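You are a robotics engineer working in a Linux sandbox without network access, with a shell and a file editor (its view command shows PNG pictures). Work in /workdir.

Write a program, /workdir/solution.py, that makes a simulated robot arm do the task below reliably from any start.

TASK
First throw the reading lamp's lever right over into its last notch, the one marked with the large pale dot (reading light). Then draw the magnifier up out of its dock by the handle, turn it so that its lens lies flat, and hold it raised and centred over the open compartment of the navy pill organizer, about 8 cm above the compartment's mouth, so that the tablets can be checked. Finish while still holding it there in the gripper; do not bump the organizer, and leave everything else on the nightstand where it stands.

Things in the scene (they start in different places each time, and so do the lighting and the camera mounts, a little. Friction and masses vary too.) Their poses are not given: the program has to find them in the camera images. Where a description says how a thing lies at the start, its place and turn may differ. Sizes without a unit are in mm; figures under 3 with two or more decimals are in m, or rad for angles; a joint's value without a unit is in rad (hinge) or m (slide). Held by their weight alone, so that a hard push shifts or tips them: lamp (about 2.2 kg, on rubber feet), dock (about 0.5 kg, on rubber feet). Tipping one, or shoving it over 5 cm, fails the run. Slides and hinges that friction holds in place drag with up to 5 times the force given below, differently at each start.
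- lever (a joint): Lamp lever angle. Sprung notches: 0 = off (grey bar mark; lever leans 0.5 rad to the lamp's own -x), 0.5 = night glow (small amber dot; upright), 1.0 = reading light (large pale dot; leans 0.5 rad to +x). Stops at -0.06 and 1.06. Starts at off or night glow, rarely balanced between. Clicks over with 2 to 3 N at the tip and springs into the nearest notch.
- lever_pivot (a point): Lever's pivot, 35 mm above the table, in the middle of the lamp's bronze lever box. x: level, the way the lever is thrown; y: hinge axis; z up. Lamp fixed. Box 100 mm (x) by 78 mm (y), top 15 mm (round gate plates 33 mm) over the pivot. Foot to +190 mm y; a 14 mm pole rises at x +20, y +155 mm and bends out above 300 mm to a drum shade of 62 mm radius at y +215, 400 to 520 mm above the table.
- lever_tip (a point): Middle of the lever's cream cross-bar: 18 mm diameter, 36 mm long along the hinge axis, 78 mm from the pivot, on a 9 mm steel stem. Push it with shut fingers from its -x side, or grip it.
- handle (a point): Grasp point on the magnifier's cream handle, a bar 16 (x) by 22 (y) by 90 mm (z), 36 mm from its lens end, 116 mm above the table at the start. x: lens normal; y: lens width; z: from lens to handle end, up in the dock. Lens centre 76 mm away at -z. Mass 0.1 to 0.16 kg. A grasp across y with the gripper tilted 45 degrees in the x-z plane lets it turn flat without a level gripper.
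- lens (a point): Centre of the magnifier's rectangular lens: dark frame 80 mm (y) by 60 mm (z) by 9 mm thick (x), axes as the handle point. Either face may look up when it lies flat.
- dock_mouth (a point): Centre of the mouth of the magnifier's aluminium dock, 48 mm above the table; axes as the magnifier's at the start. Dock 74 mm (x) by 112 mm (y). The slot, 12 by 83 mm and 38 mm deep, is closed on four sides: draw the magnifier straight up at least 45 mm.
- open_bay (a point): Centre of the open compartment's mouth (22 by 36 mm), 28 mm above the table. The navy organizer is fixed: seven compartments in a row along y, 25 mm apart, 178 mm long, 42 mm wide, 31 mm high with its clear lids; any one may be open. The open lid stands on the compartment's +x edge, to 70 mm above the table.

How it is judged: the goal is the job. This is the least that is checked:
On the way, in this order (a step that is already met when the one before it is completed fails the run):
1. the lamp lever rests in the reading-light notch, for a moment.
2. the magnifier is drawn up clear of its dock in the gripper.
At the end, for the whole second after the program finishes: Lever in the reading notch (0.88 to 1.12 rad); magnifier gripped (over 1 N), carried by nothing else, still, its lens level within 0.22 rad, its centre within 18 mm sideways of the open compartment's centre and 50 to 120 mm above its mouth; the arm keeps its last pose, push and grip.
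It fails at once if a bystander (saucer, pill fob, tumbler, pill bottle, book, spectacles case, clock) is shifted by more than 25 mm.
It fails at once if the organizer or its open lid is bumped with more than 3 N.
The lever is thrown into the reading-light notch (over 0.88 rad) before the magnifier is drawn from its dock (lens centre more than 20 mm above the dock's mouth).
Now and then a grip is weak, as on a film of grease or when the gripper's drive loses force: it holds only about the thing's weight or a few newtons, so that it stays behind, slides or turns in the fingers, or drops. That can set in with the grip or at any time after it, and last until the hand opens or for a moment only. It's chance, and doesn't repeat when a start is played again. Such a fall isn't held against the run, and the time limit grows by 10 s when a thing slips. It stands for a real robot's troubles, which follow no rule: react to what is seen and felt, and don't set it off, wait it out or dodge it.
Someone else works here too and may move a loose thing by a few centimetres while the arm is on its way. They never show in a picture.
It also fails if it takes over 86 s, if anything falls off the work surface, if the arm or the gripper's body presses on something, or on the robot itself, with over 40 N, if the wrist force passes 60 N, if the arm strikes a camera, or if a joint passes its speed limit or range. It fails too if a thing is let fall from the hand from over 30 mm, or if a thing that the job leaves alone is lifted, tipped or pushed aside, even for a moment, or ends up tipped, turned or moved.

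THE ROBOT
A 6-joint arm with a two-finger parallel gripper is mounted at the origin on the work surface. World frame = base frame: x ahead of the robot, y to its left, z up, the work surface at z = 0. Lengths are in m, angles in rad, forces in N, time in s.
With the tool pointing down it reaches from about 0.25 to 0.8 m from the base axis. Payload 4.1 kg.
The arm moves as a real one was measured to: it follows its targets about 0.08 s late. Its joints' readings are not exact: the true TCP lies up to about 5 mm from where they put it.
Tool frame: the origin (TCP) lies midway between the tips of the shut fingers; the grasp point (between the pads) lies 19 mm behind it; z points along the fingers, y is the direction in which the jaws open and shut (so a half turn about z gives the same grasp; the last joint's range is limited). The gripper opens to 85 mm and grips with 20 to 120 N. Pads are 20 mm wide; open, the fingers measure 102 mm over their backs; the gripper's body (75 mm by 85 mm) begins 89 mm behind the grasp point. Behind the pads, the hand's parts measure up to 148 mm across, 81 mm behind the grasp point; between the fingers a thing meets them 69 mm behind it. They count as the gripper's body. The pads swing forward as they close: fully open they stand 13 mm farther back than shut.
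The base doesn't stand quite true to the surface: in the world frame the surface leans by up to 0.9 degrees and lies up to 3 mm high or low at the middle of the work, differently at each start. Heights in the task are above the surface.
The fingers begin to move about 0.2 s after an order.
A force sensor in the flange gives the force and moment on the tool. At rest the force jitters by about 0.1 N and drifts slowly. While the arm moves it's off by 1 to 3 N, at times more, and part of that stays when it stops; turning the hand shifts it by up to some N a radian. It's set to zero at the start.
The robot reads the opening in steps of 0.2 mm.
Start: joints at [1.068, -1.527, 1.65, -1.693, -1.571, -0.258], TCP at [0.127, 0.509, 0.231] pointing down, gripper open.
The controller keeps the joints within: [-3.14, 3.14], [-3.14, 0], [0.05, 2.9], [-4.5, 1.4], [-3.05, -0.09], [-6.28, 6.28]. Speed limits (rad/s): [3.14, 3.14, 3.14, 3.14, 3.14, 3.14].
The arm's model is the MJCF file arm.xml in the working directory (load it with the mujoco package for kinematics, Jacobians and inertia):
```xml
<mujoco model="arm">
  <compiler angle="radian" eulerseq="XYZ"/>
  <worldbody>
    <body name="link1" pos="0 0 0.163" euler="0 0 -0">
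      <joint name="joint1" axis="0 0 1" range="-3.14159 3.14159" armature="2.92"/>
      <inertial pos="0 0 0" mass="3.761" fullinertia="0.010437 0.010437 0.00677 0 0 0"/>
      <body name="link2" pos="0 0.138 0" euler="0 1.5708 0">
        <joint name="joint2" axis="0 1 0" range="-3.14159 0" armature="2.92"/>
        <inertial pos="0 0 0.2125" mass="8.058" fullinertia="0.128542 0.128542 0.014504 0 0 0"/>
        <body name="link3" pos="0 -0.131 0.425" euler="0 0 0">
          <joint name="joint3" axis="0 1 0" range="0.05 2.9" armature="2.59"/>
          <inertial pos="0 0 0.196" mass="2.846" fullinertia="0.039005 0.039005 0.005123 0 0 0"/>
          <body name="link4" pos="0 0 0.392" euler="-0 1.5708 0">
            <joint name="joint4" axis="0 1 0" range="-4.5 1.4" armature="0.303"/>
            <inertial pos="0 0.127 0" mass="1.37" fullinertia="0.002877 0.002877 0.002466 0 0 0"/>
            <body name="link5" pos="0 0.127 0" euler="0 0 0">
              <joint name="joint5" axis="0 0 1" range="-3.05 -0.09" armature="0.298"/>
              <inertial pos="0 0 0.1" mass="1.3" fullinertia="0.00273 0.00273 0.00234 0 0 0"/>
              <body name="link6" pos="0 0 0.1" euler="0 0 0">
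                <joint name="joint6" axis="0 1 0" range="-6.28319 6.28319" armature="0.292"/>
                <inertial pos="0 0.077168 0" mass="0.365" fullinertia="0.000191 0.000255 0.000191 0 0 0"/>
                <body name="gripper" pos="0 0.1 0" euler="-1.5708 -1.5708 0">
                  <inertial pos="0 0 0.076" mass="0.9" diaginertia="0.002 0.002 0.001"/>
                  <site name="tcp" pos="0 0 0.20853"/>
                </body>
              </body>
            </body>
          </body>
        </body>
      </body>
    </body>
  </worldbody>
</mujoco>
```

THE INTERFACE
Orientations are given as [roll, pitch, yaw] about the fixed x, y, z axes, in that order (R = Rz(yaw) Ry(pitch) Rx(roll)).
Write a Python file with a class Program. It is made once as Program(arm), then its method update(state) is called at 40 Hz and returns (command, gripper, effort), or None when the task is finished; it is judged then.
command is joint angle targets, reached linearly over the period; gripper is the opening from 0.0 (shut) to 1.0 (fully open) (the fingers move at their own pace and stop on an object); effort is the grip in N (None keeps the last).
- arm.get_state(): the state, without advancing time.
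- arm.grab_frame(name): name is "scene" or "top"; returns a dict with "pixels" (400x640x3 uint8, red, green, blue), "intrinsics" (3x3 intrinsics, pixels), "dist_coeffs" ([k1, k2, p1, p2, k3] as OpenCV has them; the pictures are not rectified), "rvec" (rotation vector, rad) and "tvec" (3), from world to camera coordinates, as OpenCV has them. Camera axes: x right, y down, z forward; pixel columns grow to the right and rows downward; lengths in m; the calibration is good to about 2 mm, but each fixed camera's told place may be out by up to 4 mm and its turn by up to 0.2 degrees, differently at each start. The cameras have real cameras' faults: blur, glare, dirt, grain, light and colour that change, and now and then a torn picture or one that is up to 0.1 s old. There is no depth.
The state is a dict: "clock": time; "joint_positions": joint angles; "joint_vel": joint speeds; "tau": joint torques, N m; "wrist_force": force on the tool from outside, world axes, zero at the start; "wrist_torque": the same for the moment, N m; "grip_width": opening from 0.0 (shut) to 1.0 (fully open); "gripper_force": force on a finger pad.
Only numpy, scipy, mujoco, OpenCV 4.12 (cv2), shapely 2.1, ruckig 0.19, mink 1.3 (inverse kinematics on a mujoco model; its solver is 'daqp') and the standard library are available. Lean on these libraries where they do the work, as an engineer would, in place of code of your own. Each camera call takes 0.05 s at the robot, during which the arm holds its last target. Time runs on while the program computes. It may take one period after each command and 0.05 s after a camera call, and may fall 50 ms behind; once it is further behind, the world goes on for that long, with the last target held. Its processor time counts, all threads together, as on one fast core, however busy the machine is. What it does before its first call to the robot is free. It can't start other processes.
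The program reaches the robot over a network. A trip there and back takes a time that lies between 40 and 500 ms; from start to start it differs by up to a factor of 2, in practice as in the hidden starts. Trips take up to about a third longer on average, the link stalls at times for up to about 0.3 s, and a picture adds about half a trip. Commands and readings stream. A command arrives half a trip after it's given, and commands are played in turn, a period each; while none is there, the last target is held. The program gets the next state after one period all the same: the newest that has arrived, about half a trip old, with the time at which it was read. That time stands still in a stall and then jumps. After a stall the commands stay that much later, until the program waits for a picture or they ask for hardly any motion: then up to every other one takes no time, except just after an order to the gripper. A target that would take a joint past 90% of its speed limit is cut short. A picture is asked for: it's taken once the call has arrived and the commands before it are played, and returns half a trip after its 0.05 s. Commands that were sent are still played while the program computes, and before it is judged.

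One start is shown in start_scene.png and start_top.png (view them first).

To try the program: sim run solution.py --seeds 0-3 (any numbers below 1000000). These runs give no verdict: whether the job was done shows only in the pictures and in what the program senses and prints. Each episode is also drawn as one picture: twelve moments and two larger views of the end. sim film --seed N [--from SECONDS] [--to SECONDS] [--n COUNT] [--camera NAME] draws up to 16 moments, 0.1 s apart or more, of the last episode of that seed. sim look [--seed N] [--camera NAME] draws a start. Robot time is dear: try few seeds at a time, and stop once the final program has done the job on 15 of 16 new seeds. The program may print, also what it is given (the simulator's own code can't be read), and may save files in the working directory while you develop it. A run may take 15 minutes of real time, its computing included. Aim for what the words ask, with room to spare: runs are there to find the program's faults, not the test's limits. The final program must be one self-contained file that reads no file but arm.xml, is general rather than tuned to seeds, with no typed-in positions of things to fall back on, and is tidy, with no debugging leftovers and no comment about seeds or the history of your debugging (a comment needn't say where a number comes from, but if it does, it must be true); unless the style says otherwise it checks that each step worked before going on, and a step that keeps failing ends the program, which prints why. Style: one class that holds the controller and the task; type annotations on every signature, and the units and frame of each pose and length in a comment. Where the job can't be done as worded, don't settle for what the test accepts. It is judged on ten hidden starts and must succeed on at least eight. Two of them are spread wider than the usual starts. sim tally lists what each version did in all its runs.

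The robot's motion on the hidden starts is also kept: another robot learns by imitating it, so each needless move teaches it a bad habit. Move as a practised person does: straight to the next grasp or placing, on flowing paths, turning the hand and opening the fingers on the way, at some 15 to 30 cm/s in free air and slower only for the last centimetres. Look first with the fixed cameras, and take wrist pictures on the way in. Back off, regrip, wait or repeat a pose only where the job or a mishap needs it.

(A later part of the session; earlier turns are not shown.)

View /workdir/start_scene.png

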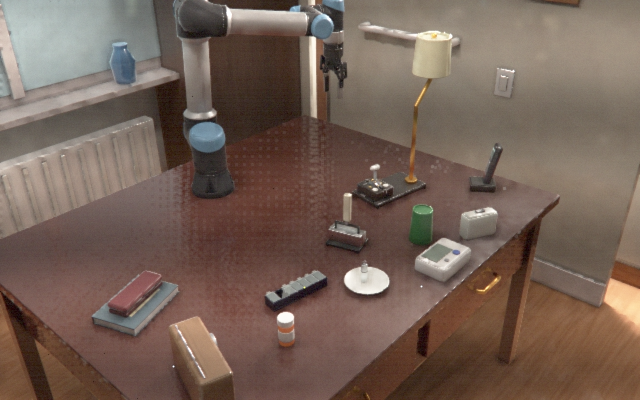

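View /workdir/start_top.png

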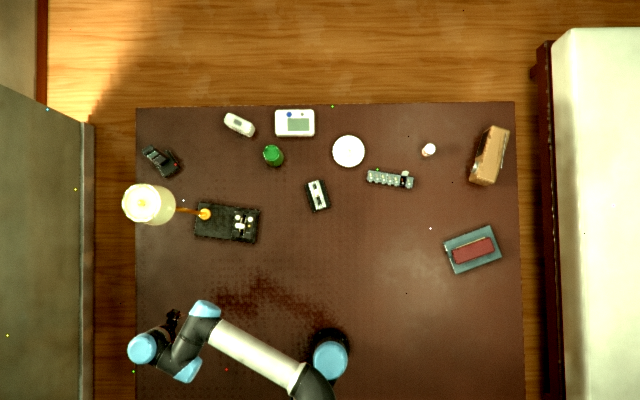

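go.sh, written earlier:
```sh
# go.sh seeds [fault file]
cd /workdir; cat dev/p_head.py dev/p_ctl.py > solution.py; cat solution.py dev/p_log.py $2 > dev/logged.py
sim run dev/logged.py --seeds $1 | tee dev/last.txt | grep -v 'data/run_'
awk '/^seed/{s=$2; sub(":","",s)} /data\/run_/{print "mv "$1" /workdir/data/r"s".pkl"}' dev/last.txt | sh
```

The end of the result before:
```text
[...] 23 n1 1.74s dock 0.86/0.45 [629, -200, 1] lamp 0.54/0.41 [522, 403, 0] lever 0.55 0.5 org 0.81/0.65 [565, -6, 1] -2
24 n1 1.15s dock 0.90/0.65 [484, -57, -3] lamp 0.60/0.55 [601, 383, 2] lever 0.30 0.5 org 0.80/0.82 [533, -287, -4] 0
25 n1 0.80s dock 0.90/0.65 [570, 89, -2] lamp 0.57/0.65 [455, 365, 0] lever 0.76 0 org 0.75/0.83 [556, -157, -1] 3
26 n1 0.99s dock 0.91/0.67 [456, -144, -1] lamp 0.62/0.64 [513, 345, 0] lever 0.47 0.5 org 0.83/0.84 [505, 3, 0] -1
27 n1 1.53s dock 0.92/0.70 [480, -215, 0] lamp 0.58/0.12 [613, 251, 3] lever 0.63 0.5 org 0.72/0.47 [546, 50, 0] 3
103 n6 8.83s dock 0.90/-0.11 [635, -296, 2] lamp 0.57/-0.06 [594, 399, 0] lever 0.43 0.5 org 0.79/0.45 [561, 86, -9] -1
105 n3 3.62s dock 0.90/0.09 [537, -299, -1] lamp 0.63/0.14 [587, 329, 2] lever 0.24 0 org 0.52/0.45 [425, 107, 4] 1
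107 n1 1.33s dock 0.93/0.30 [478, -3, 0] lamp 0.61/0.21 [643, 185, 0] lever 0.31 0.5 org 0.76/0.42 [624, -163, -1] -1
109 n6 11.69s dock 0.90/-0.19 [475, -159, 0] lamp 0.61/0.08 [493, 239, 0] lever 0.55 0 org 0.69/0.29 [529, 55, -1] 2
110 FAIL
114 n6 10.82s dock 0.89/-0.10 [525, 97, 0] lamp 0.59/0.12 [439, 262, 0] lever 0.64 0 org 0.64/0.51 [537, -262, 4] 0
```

```bash
cd /workdir/dev && cat > e1.py <<'E'
from ed import F
f=F('p_head.py')
f.rep('''def normal_equations(''','''def crop(image: Array, first: Array, last: Array, border: int) -> Array:
    """A window of a picture, `border` pixels wider all round."""
    return cv2.warpAffine(image, np.c_[np.eye(2), border - first], tuple(last - first + 2 * border),
                          borderMode=cv2.BORDER_REPLICATE)


def misalignment(view: View, patches: list[Patch], reach: int) -> Array:
    """The shift (column, row), of up to `reach` pixels, that best lays the patches over the picture."""
    polygons = outlines(view, patches)
    first, last = window_round(view, polygons)
    model = render_nominal(polygons, first, last)
    mask = cv2.dilate((model[..., 3] > 0.3).astype(np.uint8), np.ones((5, 5), np.uint8))
    layers = zip((0.7, 0.3), (3, 5), features(crop(view["image"], first, last, reach)), features(model))
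    scores = sum(part * cv2.matchTemplate(band_pass(seen, 0.5, wide), band_pass(drawn, 0.5, wide),
                                          cv2.TM_CCORR_NORMED, mask=mask) for part, wide, seen, drawn in layers)
    return np.array(cv2.minMaxLoc(np.nan_to_num(scores, posinf=0, neginf=0))[3]) - reach


def normal_equations(''')
f.span('def fit(views','        matrix, gradient = np.diag','''def fit(views: list[View], shape: Shape, start: Array, steps: Vector, spread: Vector, slack: float,
        lead: Vector = (0, 0)) -> tuple[Array, list[View]]:
    """Refine a shape's parameters; also return the views with their calibration made to agree.

    `steps` are the parameters' difference steps (0 holds one), `spread` says how far they may stray
    from `start`, and `slack` how many pixels the calibration may be out. `lead` is a first guess of
    how far the last view's is out (pixels).
    """
    count, steps = len(start), np.asarray(steps, float)
    prior = np.r_[start, np.zeros(2 * len(views))]
    stiffness = 1 / np.r_[spread, np.full(2 * len(views), slack)] ** 2
    reach = np.r_[np.where(steps > 0, 3 * steps, 1), np.full(2 * len(views), 1.5)]
    guess, corrected = np.r_[prior[:-2], lead], views[:-1] + [shifted(views[-1], np.asarray(lead))]
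    for _ in range(6):
''')
f.span('def locate(','def displacement','''def locate(views: list[View], patches: list[Patch], guesses: list[Array], sure: float, slack: float,
           rise: float, reach: int = 0) -> tuple[float, Array, list[View]]:
    """Refine guessed places until one's likeness passes `sure`: likeness, place and corrected views.

    The calibration may be out by `slack` pixels and the table's height by `rise` m. With a `reach`,
    the top view places the thing first, and it is sought within that many pixels in the scene view.
    """
    shape, results = on_table(patches), []
    for guess in sorted(guesses, key=lambda place: -likeness(views, shape(place), 0.7)):
        lead = np.zeros(2)
        if reach:
            guess = fit(views[:1], shape, guess, (0.002, 0.002, 0, 0.03), (0.05, 0.05, 1, 1), 0.01)[0]
            lead = misalignment(views[1], shape(guess), reach)
        place, corrected = fit(views, shape, guess, (0.002, 0.002, 0.002, 0.03), (0.05, 0.05, rise, 1), slack, lead)
        results.append((likeness(corrected, shape(place)), place, corrected))
        if results[-1][0] > sure:
            break
    return max(results, key=lambda result: result[0])


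''')
f.span('    size = tuple(last - first + 2 * reach)','    scores = cv2.matchTemplate(details','''    details = [band_pass(features(crop(view["image"], first, last, reach))[0], 0.7, 3)
               * crop(view["clear"], first, last, reach) for view in (before, now)]
''')
f.save()
f=F('p_ctl.py')
f.rep('guesses, 0.5, 1.2, 0.003)','guesses, 0.5, 1.2, 0.003, 9)')
f.rep('guesses, 0.38, 0.5, 0.003)','guesses, 0.38, 0.7, 0.003, 4)')
f.save()
E
python e1.py; cat p_head.py p_ctl.py > sol.py; ALL="$(seq 0 27) 103 105 107 109 110 114"; OMP_NUM_THREADS=1 python t10.py $ALL | tee new.txt
```

```text
0 n1 0.96s dock 0.92/0.57 [659, 44, 4] lamp 0.58/0.33 [627, 240, 4] lever 0.53 0.5 org 0.82/0.73 [475, -125, 3] 0
1 n1 1.27s dock 0.90/0.58 [580, -247, -3] lamp 0.63/0.58 [559, 393, 1] lever 0.71 0 org 0.78/0.57 [469, -105, 1] -2
2 n1 1.03s dock 0.85/0.75 [458, -200, 0] lamp 0.49/0.57 [559, 451, 4] lever 0.70 0 org 0.81/0.78 [599, 4, 3] -1
3 n1 0.80s dock 0.90/0.66 [627, 160, 0] lamp 0.58/0.49 [449, 322, 0] lever 0.72 0 org 0.79/0.79 [403, -260, -2] -2
4 n1 0.81s dock 0.94/0.61 [574, 161, 2] lamp 0.65/0.38 [458, 307, 2] lever 0.57 0.5 org 0.81/0.81 [583, -284, 1] 1
5 n1 0.99s dock 0.92/0.63 [514, 60, 0] lamp 0.59/0.42 [654, 274, 2] lever 0.51 0 org 0.77/0.73 [475, -322, -3] -3
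6 n1 1.11s dock 0.86/0.53 [406, -223, 1] lamp 0.58/0.38 [537, 237, 1] lever 0.43 0.5 org 0.76/0.59 [668, 112, -1] 2
7 n1 1.38s dock 0.92/0.67 [566, -272, 1] lamp 0.57/0.52 [482, 350, 4] lever 0.53 0.5 org 0.80/0.65 [694, -73, 2] 0
8 n1 0.91s dock 0.91/0.62 [658, 77, -3] lamp 0.61/0.33 [607, 287, -1] lever 0.63 0.5 org 0.79/0.79 [528, -392, -1] -2
9 n1 0.93s dock 0.81/0.65 [521, -208, 1] lamp 0.34/0.48 [506, 356, 1] lever 0.50 0 org 0.72/0.77 [551, 140, 1] -1
10 n1 0.97s dock 0.92/0.72 [489, -46, 0] lamp 0.61/0.57 [509, 287, 2] lever 0.76 0 org 0.81/0.87 [519, -319, -1] -2
11 n1 1.19s dock 0.82/0.72 [570, -23, -1] lamp 0.60/0.68 [439, 406, -1] lever 0.72 0 org 0.53/0.85 [567, -238, -2] -1
12 n1 1.21s dock 0.91/0.66 [537, -294, -2] lamp 0.60/0.63 [376, 321, -3] lever 0.73 0 org 0.76/0.75 [589, 49, -3] -3
13 n1 1.21s dock 0.87/0.73 [599, 63, -1] lamp 0.62/0.48 [630, 302, 1] lever 0.53 0 org 0.76/0.81 [585, -143, 0] 2
14 n1 1.16s dock 0.91/0.62 [563, -146, 1] lamp 0.63/0.54 [562, 338, 1] lever 0.69 0 org 0.79/0.76 [540, 28, 0] -1
15 n1 1.08s dock 0.87/0.63 [506, -351, -3] lamp 0.54/0.56 [602, 380, 4] lever 0.67 0.5 org 0.56/0.85 [597, 66, 0] -3
16 n1 1.03s dock 0.89/0.67 [467, -208, 1] lamp 0.60/0.69 [418, 222, 0] lever 0.69 0.5 org 0.74/0.83 [568, 135, 0] 1
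17 n1 1.12s dock 0.94/0.54 [479, -71, -3] lamp 0.62/0.27 [549, 261, 3] lever 0.60 0 org 0.76/0.86 [475, -323, -3] -1
18 n1 0.89s dock 0.91/0.66 [400, -208, -2] lamp 0.51/0.64 [389, 295, 0] lever 0.66 0.5 org 0.83/0.78 [599, -2, 0] 2
19 n1 0.96s dock 0.92/0.69 [591, 32, 0] lamp 0.65/0.44 [529, 345, 3] lever 0.36 0.5 org 0.82/0.77 [599, -263, -1] -2
20 n1 0.97s dock 0.95/0.75 [617, -10, 0] lamp 0.68/0.54 [482, 274, -1] lever 0.65 0.5 org 0.83/0.76 [555, -339, 1] 0
21 n1 0.99s dock 0.89/0.66 [492, -130, 1] lamp 0.48/0.67 [497, 434, 1] lever 0.65 0 org 0.78/0.88 [488, 87, 1] 1
22 n1 1.25s dock 0.86/0.50 [435, -285, 1] lamp 0.59/0.35 [479, 340, 0] lever 0.47 0.25 org 0.82/0.32 [539, 8, 0] -1
23 n1 1.47s dock 0.86/0.55 [628, -200, 2] lamp 0.55/0.42 [521, 404, 0] lever 0.56 0.5 org 0.81/0.67 [565, -6, 1] -2
24 n1 1.14s dock 0.90/0.66 [485, -59, -3] lamp 0.60/0.55 [601, 382, 3] lever 0.32 0.5 org 0.81/0.82 [533, -287, -3] 0
25 n1 0.98s dock 0.90/0.65 [570, 89, -2] lamp 0.57/0.65 [456, 365, 0] lever 0.75 0 org 0.75/0.83 [556, -157, -1] 3
26 n1 0.77s dock 0.91/0.68 [455, -143, -1] lamp 0.62/0.63 [513, 346, 0] lever 0.48 0.5 org 0.84/0.84 [505, 3, 0] -1
27 n1 2.39s dock 0.91/0.72 [481, -215, 0] lamp 0.58/0.16 [611, 251, 4] lever 0.74 0.5 org 0.72/0.49 [547, 50, 1] 3
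103 n1 1.14s dock 0.90/0.68 [637, -307, -4] lamp 0.57/0.54 [595, 390, 0] lever 0.61 0.5 org 0.83/0.86 [562, 78, -2] -1
105 n1 1.84s dock 0.91/0.60 [530, -302, 1] lamp 0.62/0.37 [580, 324, 3] lever 0.50 0 org 0.79/0.62 [425, 106, 3] 1
107 n1 1.20s dock 0.93/0.32 [478, -3, 0] lamp 0.61/0.21 [642, 186, 0] lever 0.30 0.25 org 0.77/0.42 [623, -162, -1] -1
109 n1 1.50s dock 0.89/0.68 [477, -153, 3] lamp 0.60/0.46 [496, 245, -1] lever 0.75 0 org 0.76/0.67 [527, 59, -1] 2
110 n1 1.35s dock 0.87/0.58 [588, 152, -3] lamp 0.57/0.43 [477, 366, -1] lever 0.68 0 org 0.69/0.80 [615, -156, -3] 3
114 n1 1.09s dock 0.87/0.57 [527, 102, 2] lamp 0.60/0.47 [441, 267, 1] lever 0.72 0 org 0.69/0.76 [539, -260, 3] 0
```

```bash
cd /workdir/dev && cat > t11.py <<'E'
from t10 import *
from sol import *
ims=[]
for s in sys.argv[1:]:
    a=Arm(*views(s)); p=S.Program(a); p.note=lambda t:None; p.survey()
    top=p.first_views['top']
    def rank(G,pl): 
        d=[np.linalg.norm(g[:2]-pl[:2]) for g in G]; i=int(np.argmin(d)); return (i,round(d[i]*1000)) if d[i]<.04 else None
    print(s,rank(search(top,FULL_DOCK,.05,WORK_AREA,HALF_TURN,12),p.dock),rank(search(top,LAMP,.035,WORK_AREA,FULL_TURN,12),p.lamp),rank(search(top,ORGANIZER,.03,WORK_AREA,HALF_TURN,12),p.organizer))
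    if s in ('27','107','22'):
        v=p.last_seen['lamp'][1]; c=project(v,p.lamp[None,:3])[0].astype(int); im=v['image'].copy()
        w=crop(im,c-(60,70),c+(60,30),0); w=cv2.resize(w,None,fx=5,fy=5,interpolation=cv2.INTER_CUBIC); w2=w.copy()
        for _,q in outlines(v,on_table(LAMP+cross_bar_at(p.lever))(p.lamp)):
            cv2.polylines(w2,[cv2.convexHull(((q-(c-(60,70))+.5)*5).astype(np.int32))],True,(0,255,0),1)
        ims.append(np.vstack([w,w2]))
save('z',np.hstack(ims))
E
OMP_NUM_THREADS=1 python t11.py $(seq 0 27) 103 105 107 109 110 114
```

View /workdir/pics/z.png

```text
0 (0, 2) (0, 3) (0, 1)
1 (0, 3) (0, 3) (0, 1)
2 (0, 2) (0, 3) (0, 0)
3 (0, 1) (0, 2) (0, 0)
4 (0, 3) (0, 4) (0, 1)
5 (0, 2) (0, 2) (0, 8)
6 (0, 2) (0, 5) (0, 1)
7 (0, 0) (0, 4) (1, 3)
8 (0, 2) (0, 4) (0, 3)
9 (0, 4) (1, 5) (1, 7)
10 (0, 0) (0, 4) (0, 1)
11 (0, 2) (1, 2) (1, 3)
12 (0, 2) (0, 5) (0, 6)
13 (0, 1) (0, 4) (1, 4)
14 (0, 0) (0, 3) (0, 6)
15 (0, 3) (0, 2) (0, 8)
16 (0, 3) (0, 5) (1, 2)
17 (0, 2) (0, 3) (1, 3)
18 (0, 3) (0, 4) (0, 1)
19 (0, 2) (0, 5) (0, 1)
20 (0, 3) (0, 2) (0, 3)
21 (0, 1) (0, 4) (1, 4)
22 (0, 2) (0, 2) (0, 4)
23 (0, 2) (0, 3) (1, 2)
24 (0, 3) (0, 4) (0, 2)
25 (0, 3) (0, 1) (0, 4)
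26 (0, 2) (0, 2) (0, 4)
27 (0, 2) (0, 5) (0, 22)
103 (0, 1) (0, 1) (0, 3)
105 (0, 3) (0, 3) (1, 2)
107 (0, 3) (0, 3) (0, 2)
109 (0, 3) (0, 3) (0, 2)
110 (0, 1) (0, 3) (0, 1)
114 (0, 3) (0, 1) (1, 3)
```

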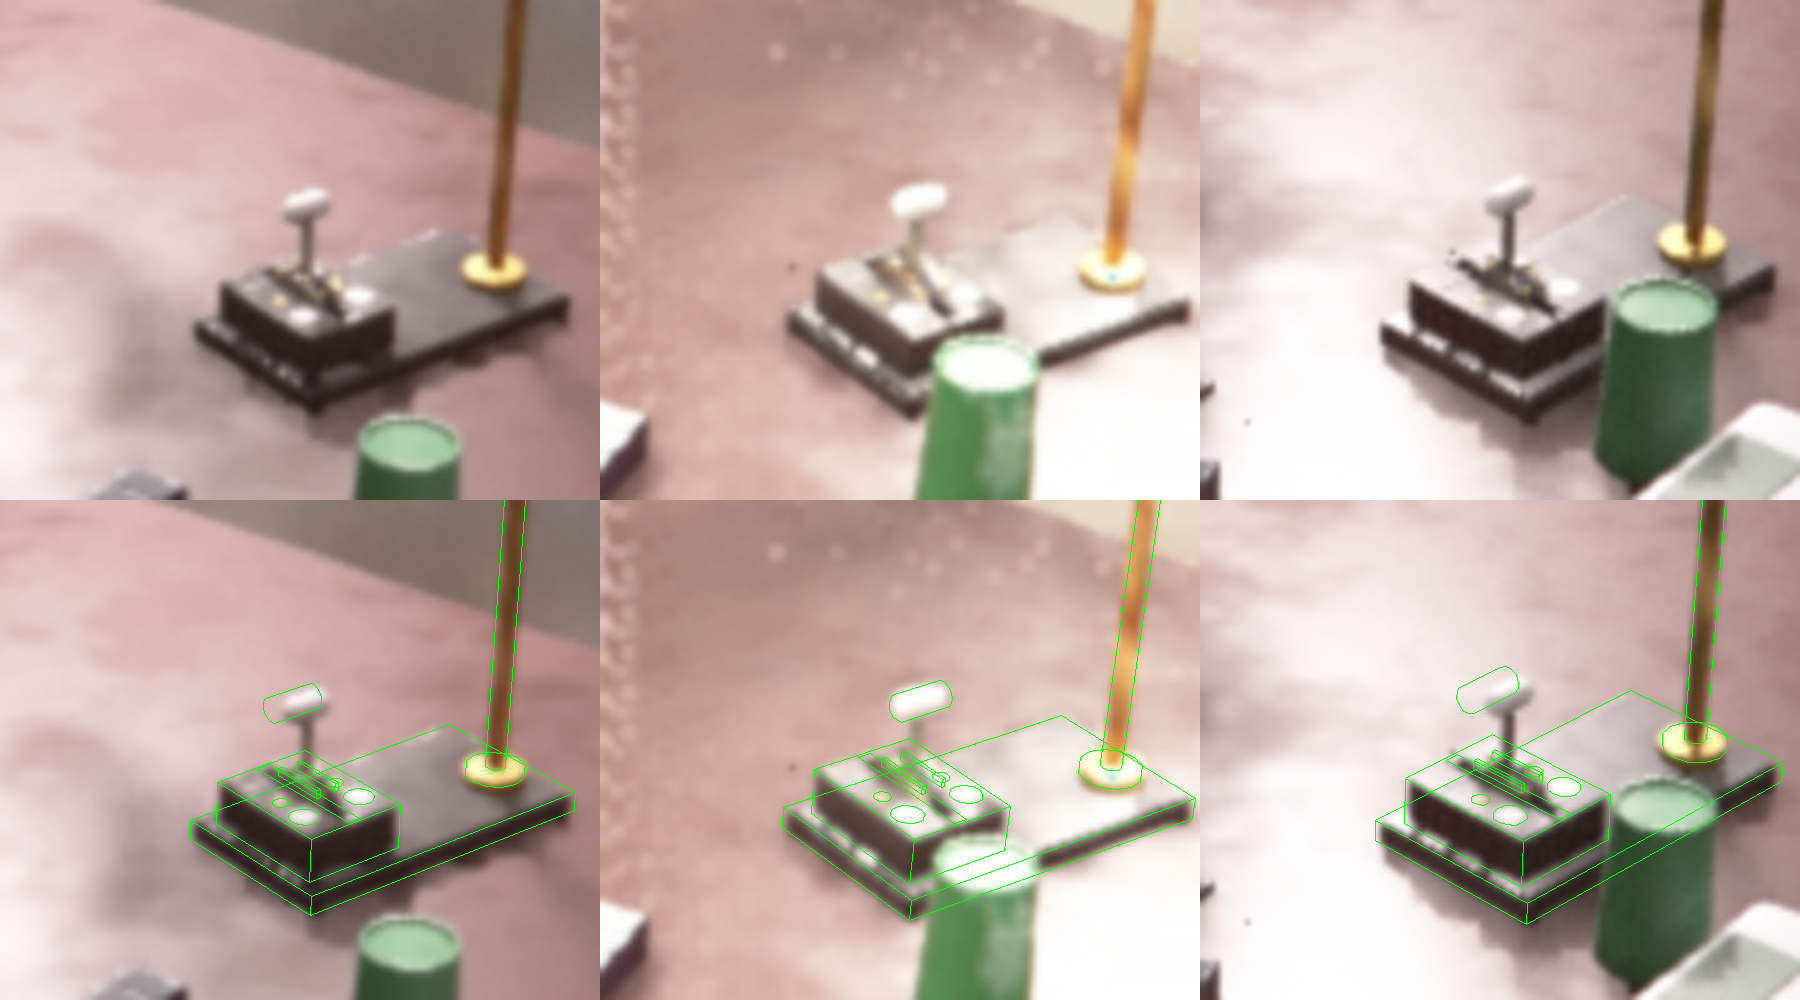

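```bash
cd /workdir/dev && cat > e2.py <<'E'
from ed import F
f=F('p_ctl.py')
f.rep('self.read_lever(lamp_views, (0.0, 0.25, 0.5))[1]','self.read_lever(lamp_views, NOTCHES[:2])[1]')
f.rep('''        self.note(f"laying the magnifier down at {millimetres(spot[:2])} to grip it afresh")
''','')
f.rep('''            return
        ahead = np.array(''','''            return
        self.note(f"laying the magnifier down at {millimetres(spot[:2])} to grip it afresh")
        ahead = np.array(''')
f.save()
E
python e2.py; cat p_head.py p_ctl.py > sol.py; for fr in 1 2; do FR=$fr OMP_NUM_THREADS=1 python t10.py $(seq 0 15) 103 105 107 109 110 114 | awk '{print $1,$2,$3,$NF, $(NF-3),$(NF-2)}' | tr '\n' ';'; echo; done; cd ..; sh dev/go.sh 103,109,110
```

```text
0 n1 0.94s 0 [475, -125,;1 n1 1.14s -2 [469, -106,;2 n1 0.96s -1 [600, 4,;3 n1 0.89s -2 [403, -260,;4 n1 0.68s 1 [583, -284,;5 n1 2.48s -3 [475, -322,;6 n1 1.17s 2 [668, 112,;7 n1 1.80s 0 [694, -73,;8 n1 0.78s -2 [528, -392,;9 n1 0.94s -1 [551, 140,;10 n1 0.85s -2 [519, -320,;11 n3 4.10s -1 [568, -238,;12 n1 1.15s -3 [589, 50,;13 n1 1.05s 2 [585, -143,;14 n1 1.11s -1 [540, 28,;15 n1 1.16s -3 [598, 66,;103 n1 1.31s -1 [562, 78,;105 n1 1.18s 1 [425, 106,;107 n1 1.31s -1 [623, -162,;109 n1 1.31s 2 [528, 59,;110 n1 1.50s 3 [615, -157,;114 n1 1.10s 0 [538, -261,;
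0 n1 1.16s 0 [475, -124,;1 n1 1.58s -2 [469, -106,;2 n1 1.18s -1 [599, 4,;3 n1 0.95s -2 [403, -260,;4 n1 1.01s 1 [583, -284,;5 n1 0.85s -3 [475, -322,;6 n1 1.15s 2 [668, 111,;7 n1 1.39s 0 [694, -73,;8 n1 0.87s -2 [528, -392,;9 n1 0.91s -1 [550, 140,;10 n1 0.80s -2 [518, -320,;11 n1 0.88s -1 [569, -238,;12 n1 0.90s -3 [589, 49,;13 n1 0.82s 2 [585, -143,;14 n1 0.93s -1 [540, 28,;15 n1 1.09s -3 [598, 66,;103 n1 1.11s -1 [562, 78,;105 n1 1.44s 1 [424, 106,;107 n1 1.31s -1 [623, -162,;109 n1 1.20s 2 [527, 59,;110 n1 1.73s 3 [615, -157,;114 n1 0.94s 0 [538, -261,;
seed 103: ran (15.34 s, 1.03 s of it while the program computed)
  peaks (forces smoothed over 0.04 s; joint_speed as a share of its limit): {'wrist_N': 4.68, 'joint_speed': 0.38}; upsets: ['lamp was moved 18 mm at 2.7 s']
  printed:
      0.5 s  lamp at (595, 390) mm with its lever at 0.5 rad, dock at (637, -307) mm, open compartment at (562, 78) mm
      4.0 s  the lamp has moved by (0, -19) mm
      8.4 s  the lever is in the reading notch
     14.0 s  the lens is level within 0.00 rad and (0, 0, 0) mm from its place
     14.0 s  done
seed 109: ran (14.63 s, 0.72 s of it while the program computed)
  peaks (forces smoothed over 0.04 s; joint_speed as a share of its limit): {'wrist_N': 5.71, 'joint_speed': 0.45}
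  printed:
      0.6 s  lamp at (496, 245) mm with its lever at 0.0 rad, dock at (477, -153) mm, open compartment at (527, 59) mm
      7.0 s  the lever is in the reading notch
     13.2 s  the lens is level within 0.01 rad and (0, 0, -1) mm from its place
     13.2 s  done
seed 110: ran (13.87 s, 0.82 s of it while the program computed)
  peaks (forces smoothed over 0.04 s; joint_speed as a share of its limit): {'wrist_N': 7.19, 'joint_speed': 0.52}
  printed:
      0.6 s  lamp at (477, 366) mm with its lever at 0.0 rad, dock at (588, 152) mm, open compartment at (615, -156) mm
      6.1 s  the lever is in the reading notch
     12.3 s  the lens is level within 0.00 rad and (-1, 1, -1) mm from its place
     12.3 s  done
seed 103 drawn, picture: /workdir/pics/film_84_103.png
seed 109 drawn, picture: /workdir/pics/film_84_109.png
seed 110 drawn, picture: /workdir/pics/film_84_110.png
3 run
```

```bash
cd /workdir && cat dev/p_head.py dev/p_ctl.py > solution.py && awk 'length>120' solution.py; python -m pyflakes solution.py 2>/dev/null; sim run solution.py --seeds 200-215
```

```text
seed 200: ran (13.94 s, 0.69 s of it while the program computed)
  peaks (forces smoothed over 0.04 s; joint_speed as a share of its limit): {'wrist_N': 7.4, 'joint_speed': 0.49}
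  printed:
      0.6 s  lamp at (514, 336) mm with its lever at 0.0 rad, dock at (506, 117) mm, open compartment at (511, -62) mm
      6.3 s  the lever is in the reading notch
     12.6 s  the lens is level within 0.01 rad and (-1, 0, -1) mm from its place
     12.6 s  done
seed 201: ran (13.95 s, 0.66 s of it while the program computed)
  peaks (forces smoothed over 0.04 s; joint_speed as a share of its limit): {'wrist_N': 5.23, 'joint_speed': 0.59}
  printed:
      0.6 s  lamp at (536, 221) mm with its lever at 0.5 rad, dock at (583, -22) mm, open compartment at (389, -371) mm
      6.4 s  the lever is in the reading notch
     12.5 s  the lens is level within 0.00 rad and (-2, 1, -1) mm from its place
     12.5 s  done
seed 202: ran (13.94 s, 0.69 s of it while the program computed)
  peaks (forces smoothed over 0.04 s; joint_speed as a share of its limit): {'wrist_N': 5.64, 'joint_speed': 0.43}
  printed:
      0.6 s  lamp at (373, 334) mm with its lever at 0.5 rad, dock at (483, -182) mm, open compartment at (566, 40) mm
      6.9 s  the lever is in the reading notch
     12.5 s  the lens is level within 0.04 rad and (1, -3, 3) mm from its place
     12.5 s  done
seed 203: ran (15.61 s, 0.98 s of it while the program computed)
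  peaks (forces smoothed over 0.04 s; joint_speed as a share of its limit): {'wrist_N': 5.08, 'joint_speed': 0.36}; upsets: ['lamp was moved 23 mm at 2.7 s']
  printed:
      0.7 s  lamp at (479, 405) mm with its lever at 0.5 rad, dock at (676, -172) mm, open compartment at (626, 243) mm
      3.8 s  the lamp has moved by (-11, 19) mm
      8.2 s  the lever is in the reading notch
     14.1 s  the lens is level within 0.01 rad and (-2, 1, -1) mm from its place
     14.1 s  done
seed 204: ran (15.76 s, 1.22 s of it while the program computed)
  peaks (forces smoothed over 0.04 s; joint_speed as a share of its limit): {'wrist_N': 5.41, 'joint_speed': 0.3}
  printed:
      0.9 s  lamp at (436, 354) mm with its lever at 0.0 rad, dock at (621, -266) mm, open compartment at (448, -63) mm
      8.1 s  the lever is in the reading notch
     14.4 s  the lens is level within 0.00 rad and (1, -1, 1) mm from its place
     14.4 s  done
seed 205: ran (15.2 s, 1.01 s of it while the program computed)
  peaks (forces smoothed over 0.04 s; joint_speed as a share of its limit): {'wrist_N': 5.44, 'joint_speed': 0.5}; upsets: ['lamp was moved 21 mm at 2.3 s']
  printed:
      0.6 s  lamp at (428, 447) mm with its lever at 0.5 rad, dock at (524, -377) mm, open compartment at (589, 33) mm
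      3.3 s  the lamp has moved by (-1, -22) mm
      8.2 s  the lever is in the reading notch
     13.8 s  the lens is level within 0.00 rad and (-1, 2, -1) mm from its place
     13.8 s  done
seed 206: ran (14.62 s, 0.91 s of it while the program computed)
  peaks (forces smoothed over 0.04 s; joint_speed as a share of its limit): {'wrist_N': 5.11, 'joint_speed': 0.51}; upsets: ['lamp was moved 22 mm at 3.0 s']
  printed:
      0.5 s  lamp at (596, 275) mm with its lever at 0.5 rad, dock at (630, -26) mm, open compartment at (555, -330) mm
      3.9 s  the lamp has moved by (-8, 21) mm
      7.1 s  the lever is in the reading notch
     13.2 s  the lens is level within 0.00 rad and (0, 0, 0) mm from its place
     13.2 s  done
seed 207: ran (15.48 s, 0.97 s of it while the program computed)
  peaks (forces smoothed over 0.04 s; joint_speed as a share of its limit): {'wrist_N': 5.81, 'joint_speed': 0.4}; upsets: ['lamp was moved 16 mm at 2.3 s']
  printed:
      0.6 s  lamp at (444, 336) mm with its lever at 0.5 rad, dock at (635, -283) mm, open compartment at (661, 23) mm
      3.8 s  the lamp has moved by (17, 3) mm
      8.3 s  the lever is in the reading notch
     14.0 s  the lens is level within 0.02 rad and (-2, 2, -2) mm from its place
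     14.0 s  done
seed 208: ran (18.41 s, 2.58 s of it while the program computed)
  peaks (forces smoothed over 0.04 s; joint_speed as a share of its limit): {'wrist_N': 5.57, 'joint_speed': 0.44}
  printed:
      3.8 s  lamp at (524, 463) mm with its lever at 0.5 rad, dock at (409, -152) mm, open compartment at (606, 117) mm
     11.2 s  the lever is in the reading notch
     17.0 s  the lens is level within 0.02 rad and (0, 0, 1) mm from its place
     17.0 s  done
seed 209: ran (13.82 s, 0.79 s of it while the program computed)
  peaks (forces smoothed over 0.04 s; joint_speed as a share of its limit): {'wrist_N': 5.08, 'joint_speed': 0.44}
  printed:
      0.5 s  lamp at (484, 345) mm with its lever at 0.0 rad, dock at (431, -182) mm, open compartment at (486, 29) mm
      7.0 s  the lever is in the reading notch
     12.4 s  the lens is level within 0.05 rad and (-1, -2, 2) mm from its place
     12.4 s  done
seed 210: ran (13.71 s, 1.01 s of it while the program computed)
  peaks (forces smoothed over 0.04 s; joint_speed as a share of its limit): {'wrist_N': 6.01, 'joint_speed': 0.46}; upsets: ['lamp was moved 23 mm at 2.5 s']
  printed:
      0.4 s  lamp at (445, 366) mm with its lever at 0.0 rad, dock at (599, -21) mm, open compartment at (540, -187) mm
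      3.4 s  the lamp has moved by (-19, -12) mm
      6.9 s  the lever is in the reading notch
     12.3 s  the lens is level within 0.01 rad and (0, 0, 1) mm from its place
     12.3 s  done
seed 211: ran (15.65 s, 0.8 s of it while the program computed)
  peaks (forces smoothed over 0.04 s; joint_speed as a share of its limit): {'wrist_N': 6.2, 'joint_speed': 0.46}; upsets: ['lamp was moved 22 mm at 3.1 s']
  printed:
      0.6 s  lamp at (573, 261) mm with its lever at 0.0 rad, dock at (596, -313) mm, open compartment at (474, -10) mm
      4.0 s  the lamp has moved by (21, 9) mm
      8.5 s  the lever is in the reading notch
     14.2 s  the lens is level within 0.01 rad and (-2, 0, 0) mm from its place
     14.2 s  done
seed 212: ran (13.78 s, 0.66 s of it while the program computed)
  peaks (forces smoothed over 0.04 s; joint_speed as a share of its limit): {'wrist_N': 5.34, 'joint_speed': 0.54}
  printed:
      0.5 s  lamp at (563, 333) mm with its lever at 0.5 rad, dock at (580, 50) mm, open compartment at (425, -285) mm
      6.2 s  the lever is in the reading notch
     12.4 s  the lens is level within 0.01 rad and (0, -1, 0) mm from its place
     12.4 s  done
seed 213: ran (15.07 s, 0.85 s of it while the program computed)
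  peaks (forces smoothed over 0.04 s; joint_speed as a share of its limit): {'wrist_N': 7.77, 'joint_speed': 0.47}
  printed:
      0.6 s  lamp at (586, 390) mm with its lever at 0.0 rad, dock at (495, -187) mm, open compartment at (547, 80) mm
      8.0 s  the lever is in the reading notch
     13.7 s  the lens is level within 0.00 rad and (-1, -1, 0) mm from its place
     13.7 s  done
seed 214: ran (15.33 s, 0.68 s of it while the program computed)
  peaks (forces smoothed over 0.04 s; joint_speed as a share of its limit): {'wrist_N': 5.37, 'joint_speed': 0.58}; upsets: ['lamp was moved 24 mm at 2.7 s']
  printed:
      0.7 s  lamp at (525, 291) mm with its lever at 0.5 rad, dock at (656, 94) mm, open compartment at (467, -338) mm
      4.1 s  the lamp has moved by (14, -19) mm
      7.2 s  the lever is in the reading notch
     13.9 s  the lens is level within 0.00 rad and (-1, 1, 0) mm from its place
     13.9 s  done
seed 215: ran (15.52 s, 0.89 s of it while the program computed)
  peaks (forces smoothed over 0.04 s; joint_speed as a share of its limit): {'wrist_N': 5.88, 'joint_speed': 0.46}; upsets: ['lamp was moved 25 mm at 2.5 s']
  printed:
      0.6 s  lamp at (551, 406) mm with its lever at 0.5 rad, dock at (617, -273) mm, open compartment at (639, 42) mm
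      3.9 s  the lamp has moved by (-15, 18) mm
      8.5 s  the lever is in the reading notch
     14.1 s  the lens is level within 0.01 rad and (-1, 1, -1) mm from its place
     14.1 s  done
seed 200 drawn, picture: /workdir/pics/film_100_200.png
seed 201 drawn, picture: /workdir/pics/film_100_201.png
seed 202 drawn, picture: /workdir/pics/film_100_202.png
seed 203 drawn, picture: /workdir/pics/film_100_203.png
seed 204 drawn, picture: /workdir/pics/film_100_204.png
seed 205 drawn, picture: /workdir/pics/film_100_205.png
seed 206 drawn, picture: /workdir/pics/film_100_206.png
seed 207 drawn, picture: /workdir/pics/film_100_207.png
seed 208 drawn, picture: /workdir/pics/film_100_208.png
seed 209 drawn, picture: /workdir/pics/film_100_209.png
seed 210 drawn, picture: /workdir/pics/film_100_210.png
seed 211 drawn, picture: /workdir/pics/film_100_211.png
seed 212 drawn, picture: /workdir/pics/film_100_212.png
seed 213 drawn, picture: /workdir/pics/film_100_213.png
seed 214 drawn, picture: /workdir/pics/film_100_214.png
seed 215 drawn, picture: /workdir/pics/film_100_215.png
16 run
```

View /workdir/pics/film_100_208.png

```bash
cd /workdir; python -c "
import cv2; print(cv2.imread('pics/film_100_208.png').shape)"; sim tally | tail -30
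```

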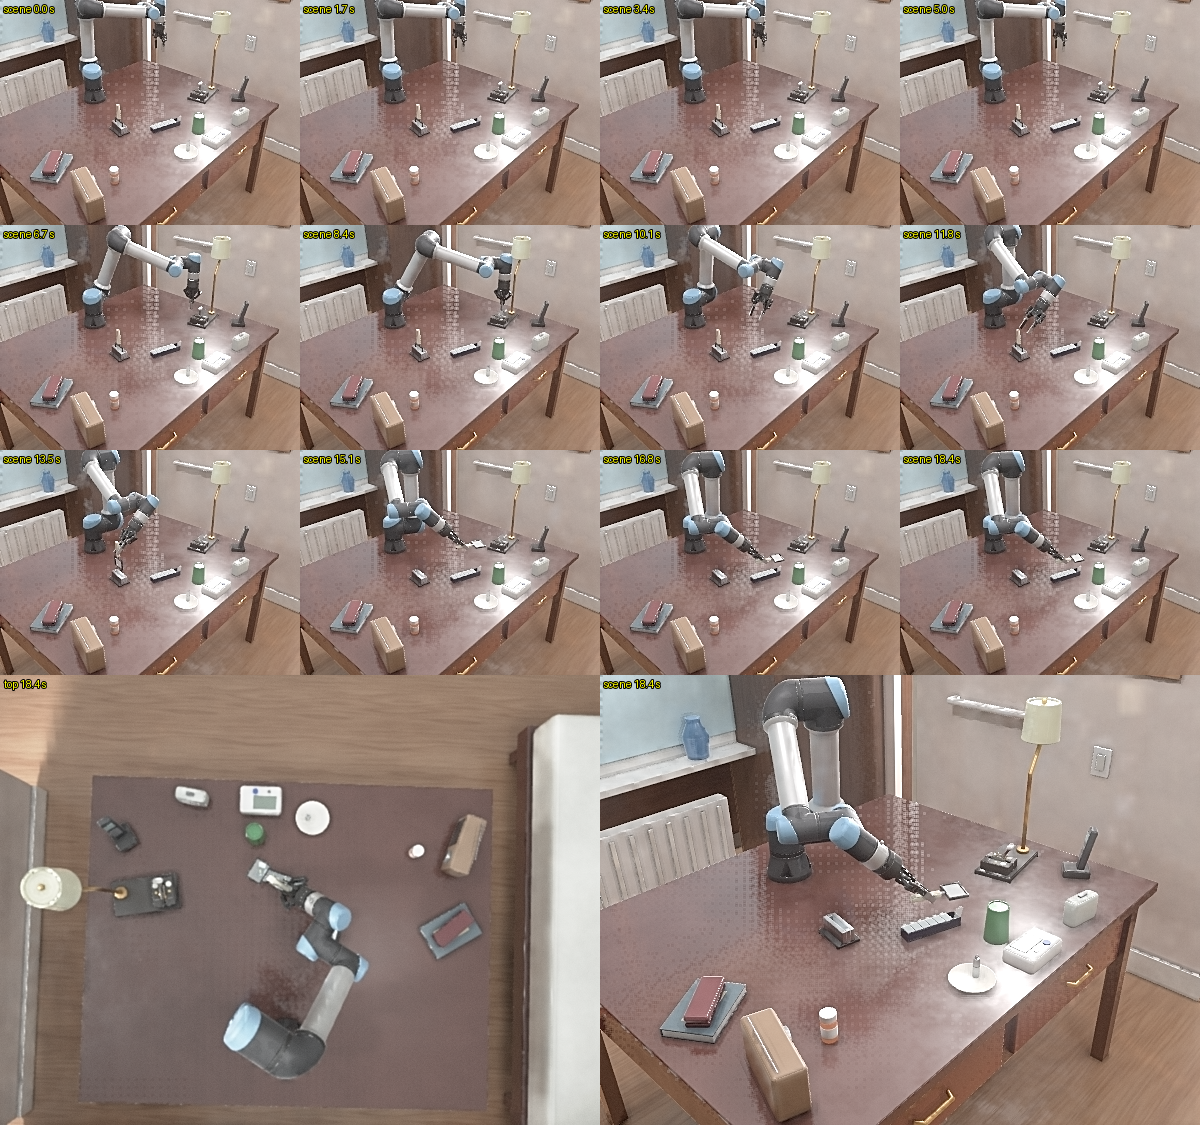

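```text
(1125, 1200, 3)
versions 1-8: 54 runs
version 9, dev/logged.py: 1 runs, on seeds 21; peak wrist force 10 N, highest fall 56 mm, largest shift of a thing to be left alone 0 mm
version 10, dev/logged.py: 1 runs, on seeds 22; peak wrist force 6 N, highest fall 99 mm, largest shift of a thing to be left alone 0 mm
version 11, dev/logged.py: 1 runs, on seeds 23; peak wrist force 7 N, highest fall 91 mm, largest shift of a thing to be left alone 0 mm
version 12, dev/logged.py: 1 runs, on seeds 24; peak wrist force 19 N, highest fall 54 mm, largest shift of a thing to be left alone 0 mm
version 13, dev/logged.py: 1 runs, on seeds 1; peak wrist force 6 N, highest fall 0 mm, largest shift of a thing to be left alone 0 mm
version 14, dev/logged.py: 2 runs, on seeds 25-26; peak wrist force 17 N, highest fall 89 mm, largest shift of a thing to be left alone 0 mm
version 15, dev/logged.py: 1 runs, on seeds 27; peak wrist force 8 N, highest fall 75 mm, largest shift of a thing to be left alone 0 mm
version 16, dev/logged.py: 2 runs, on seeds 18-19; peak wrist force 15 N, highest fall 13 mm, largest shift of a thing to be left alone 0 mm
version 17, dev/logged.py: 1 runs, on seeds 20; peak wrist force 12 N, highest fall 4 mm, largest shift of a thing to be left alone 0 mm
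version 18, solution.py: 16 runs, on seeds 100-115; peak wrist force 7 N, highest fall 0 mm, largest shift of a thing to be left alone 0 mm
version 19, dev/logged.py: 3 runs, on seeds 103,109-110; peak wrist force 7 N, highest fall 0 mm, largest shift of a thing to be left alone 0 mm
version 20, solution.py as it stands: 16 runs, on seeds 200-215; peak wrist force 8 N, highest fall 0 mm, largest shift of a thing to be left alone 0 mm
```

```bash
cd /workdir; python -c "
import cv2,numpy as np
for k in (0,1):
    T=[]
    for s in range(200+8*k,208+8*k):
        im=cv2.imread(f'pics/film_100_{s}.png')[790:1020,770:1090]
        im=cv2.resize(im,None,fx=1.6,fy=1.6,interpolation=cv2.INTER_CUBIC); cv2.putText(im,str(s),(5,22),0,.8,(0,255,255),2); T.append(im)
    cv2.imwrite(f'pics/end{k}.png',np.vstack([np.hstack(T[:4]),np.hstack(T[4:])]))
"; cmp solution.py <(cat dev/p_head.py dev/p_ctl.py) && grep -nE 'seed|debug|pickle|open\(' solution.py; wc -l solution.py
```

View /workdir/pics/end0.png

View /workdir/pics/end1.png

```text
1200 solution.py
```

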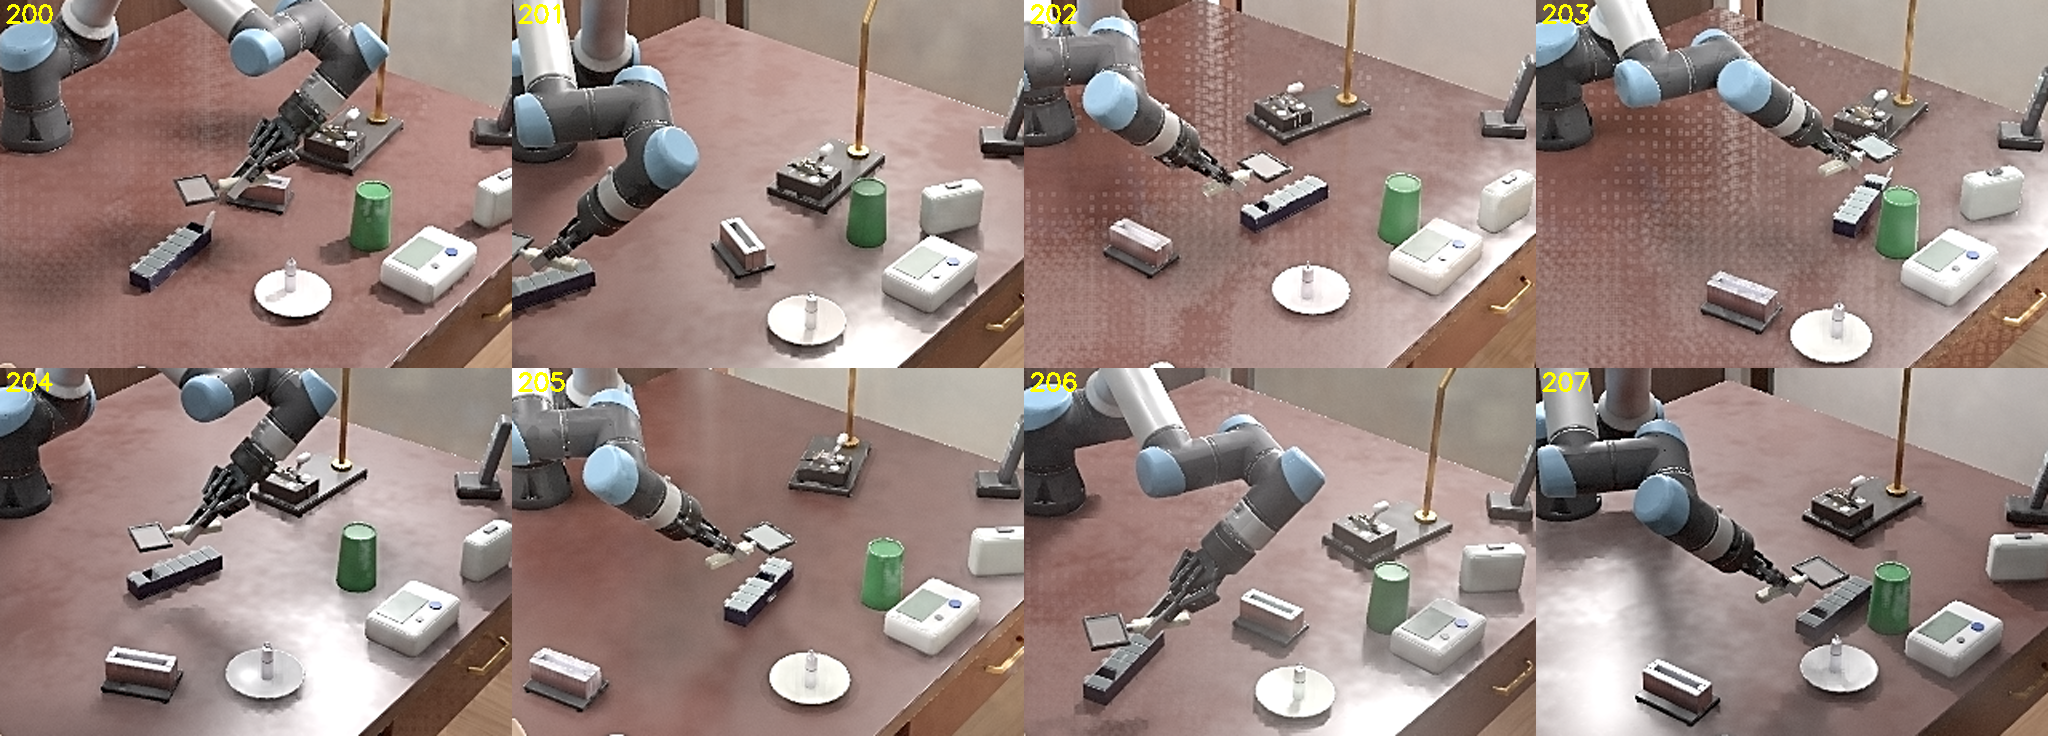

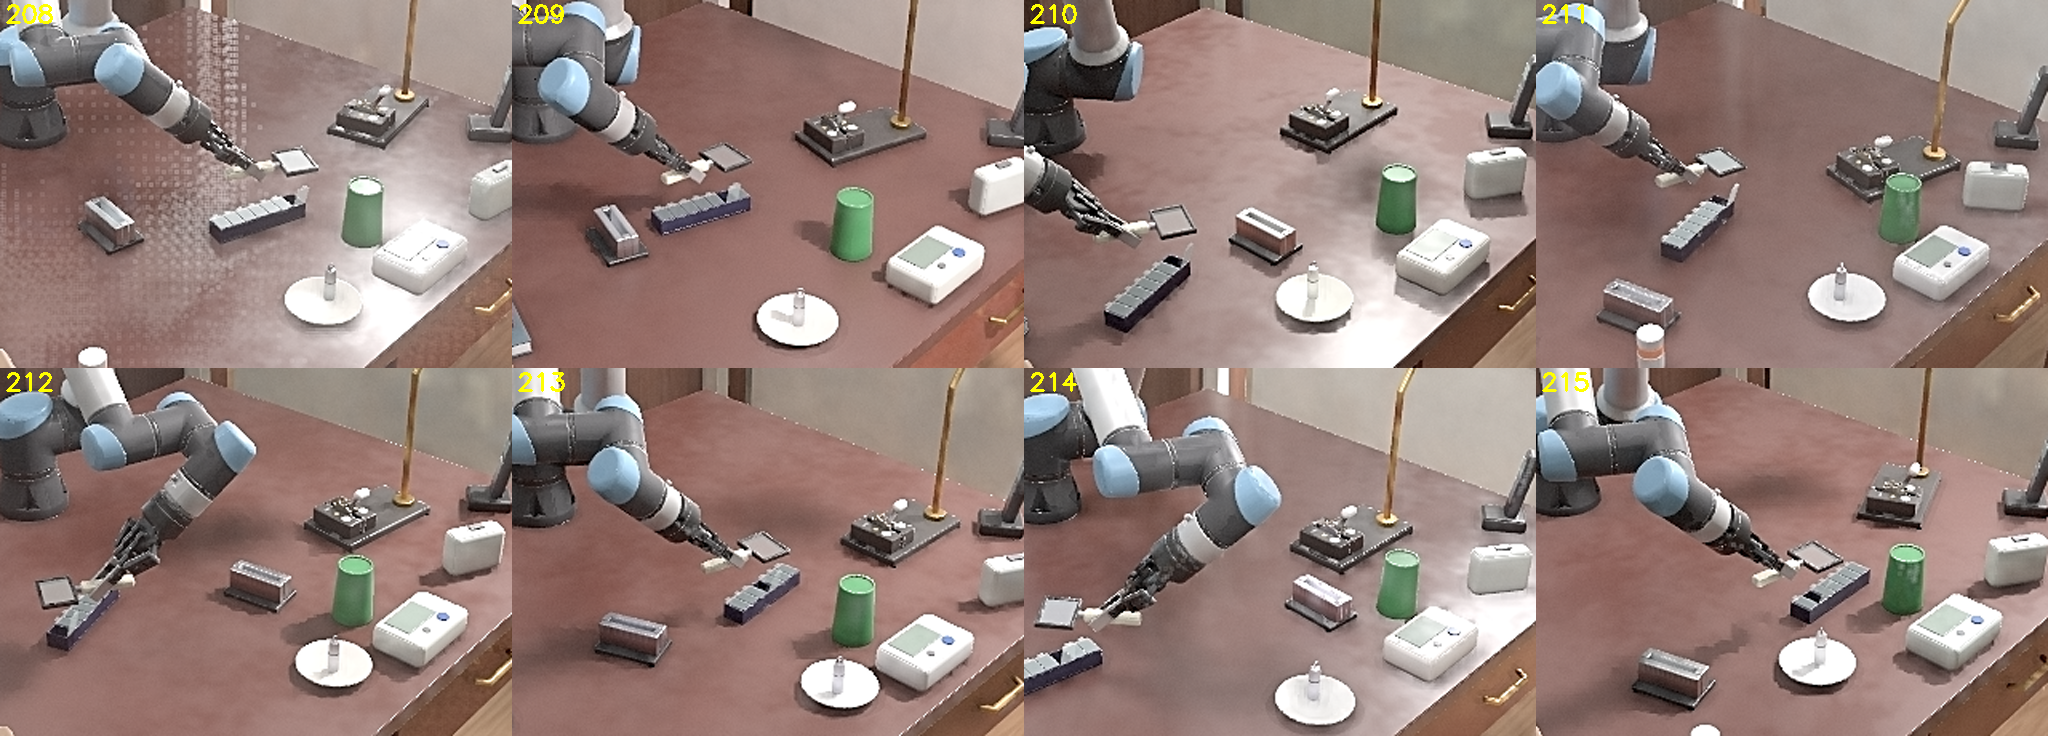

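View /workdir/pics/film_100_201.png

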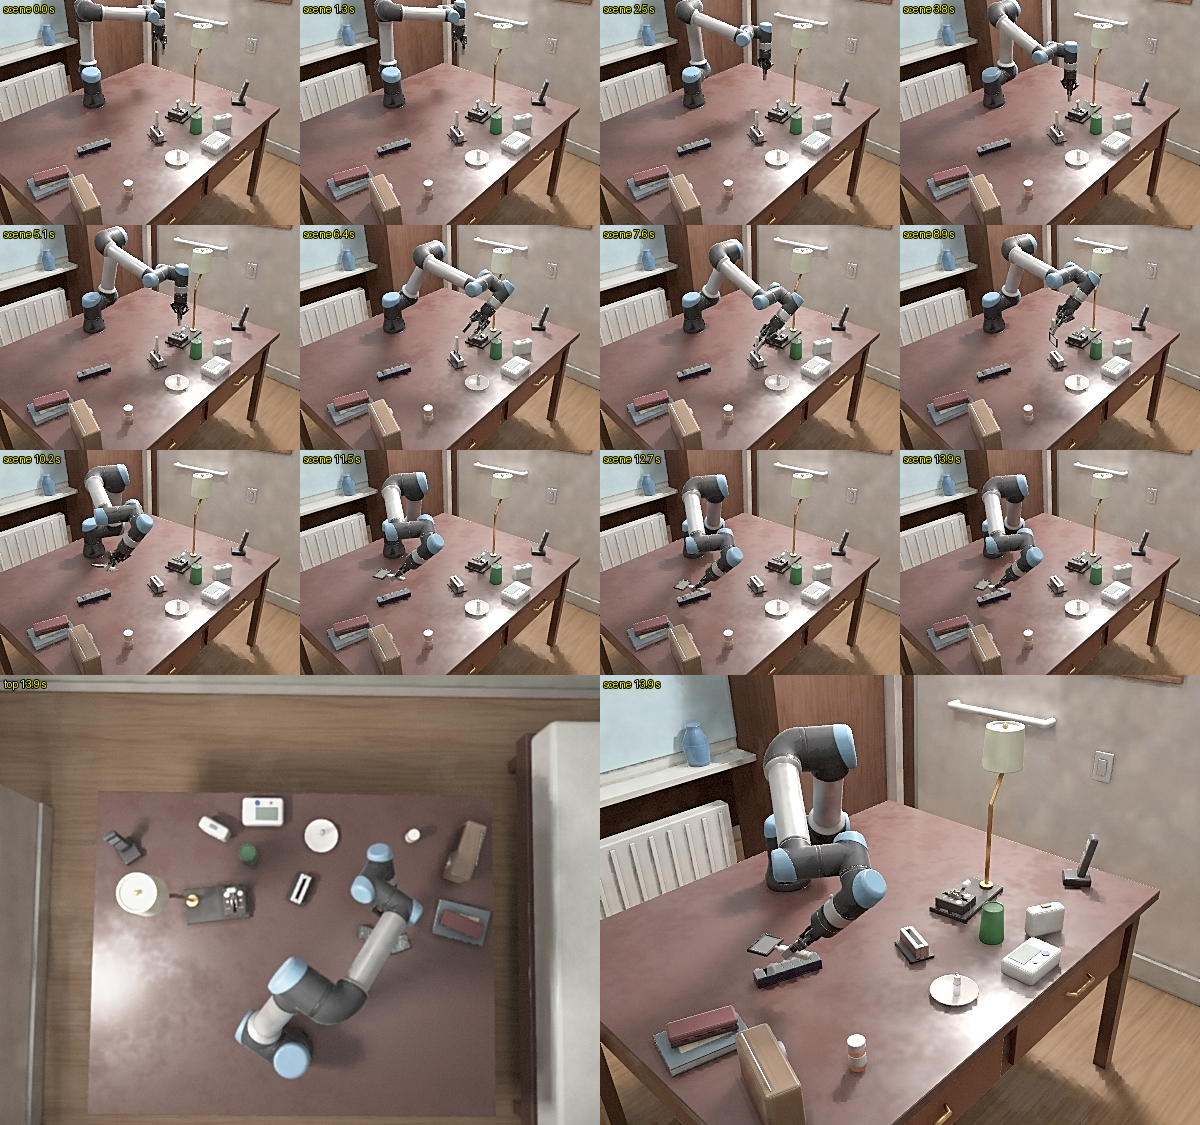

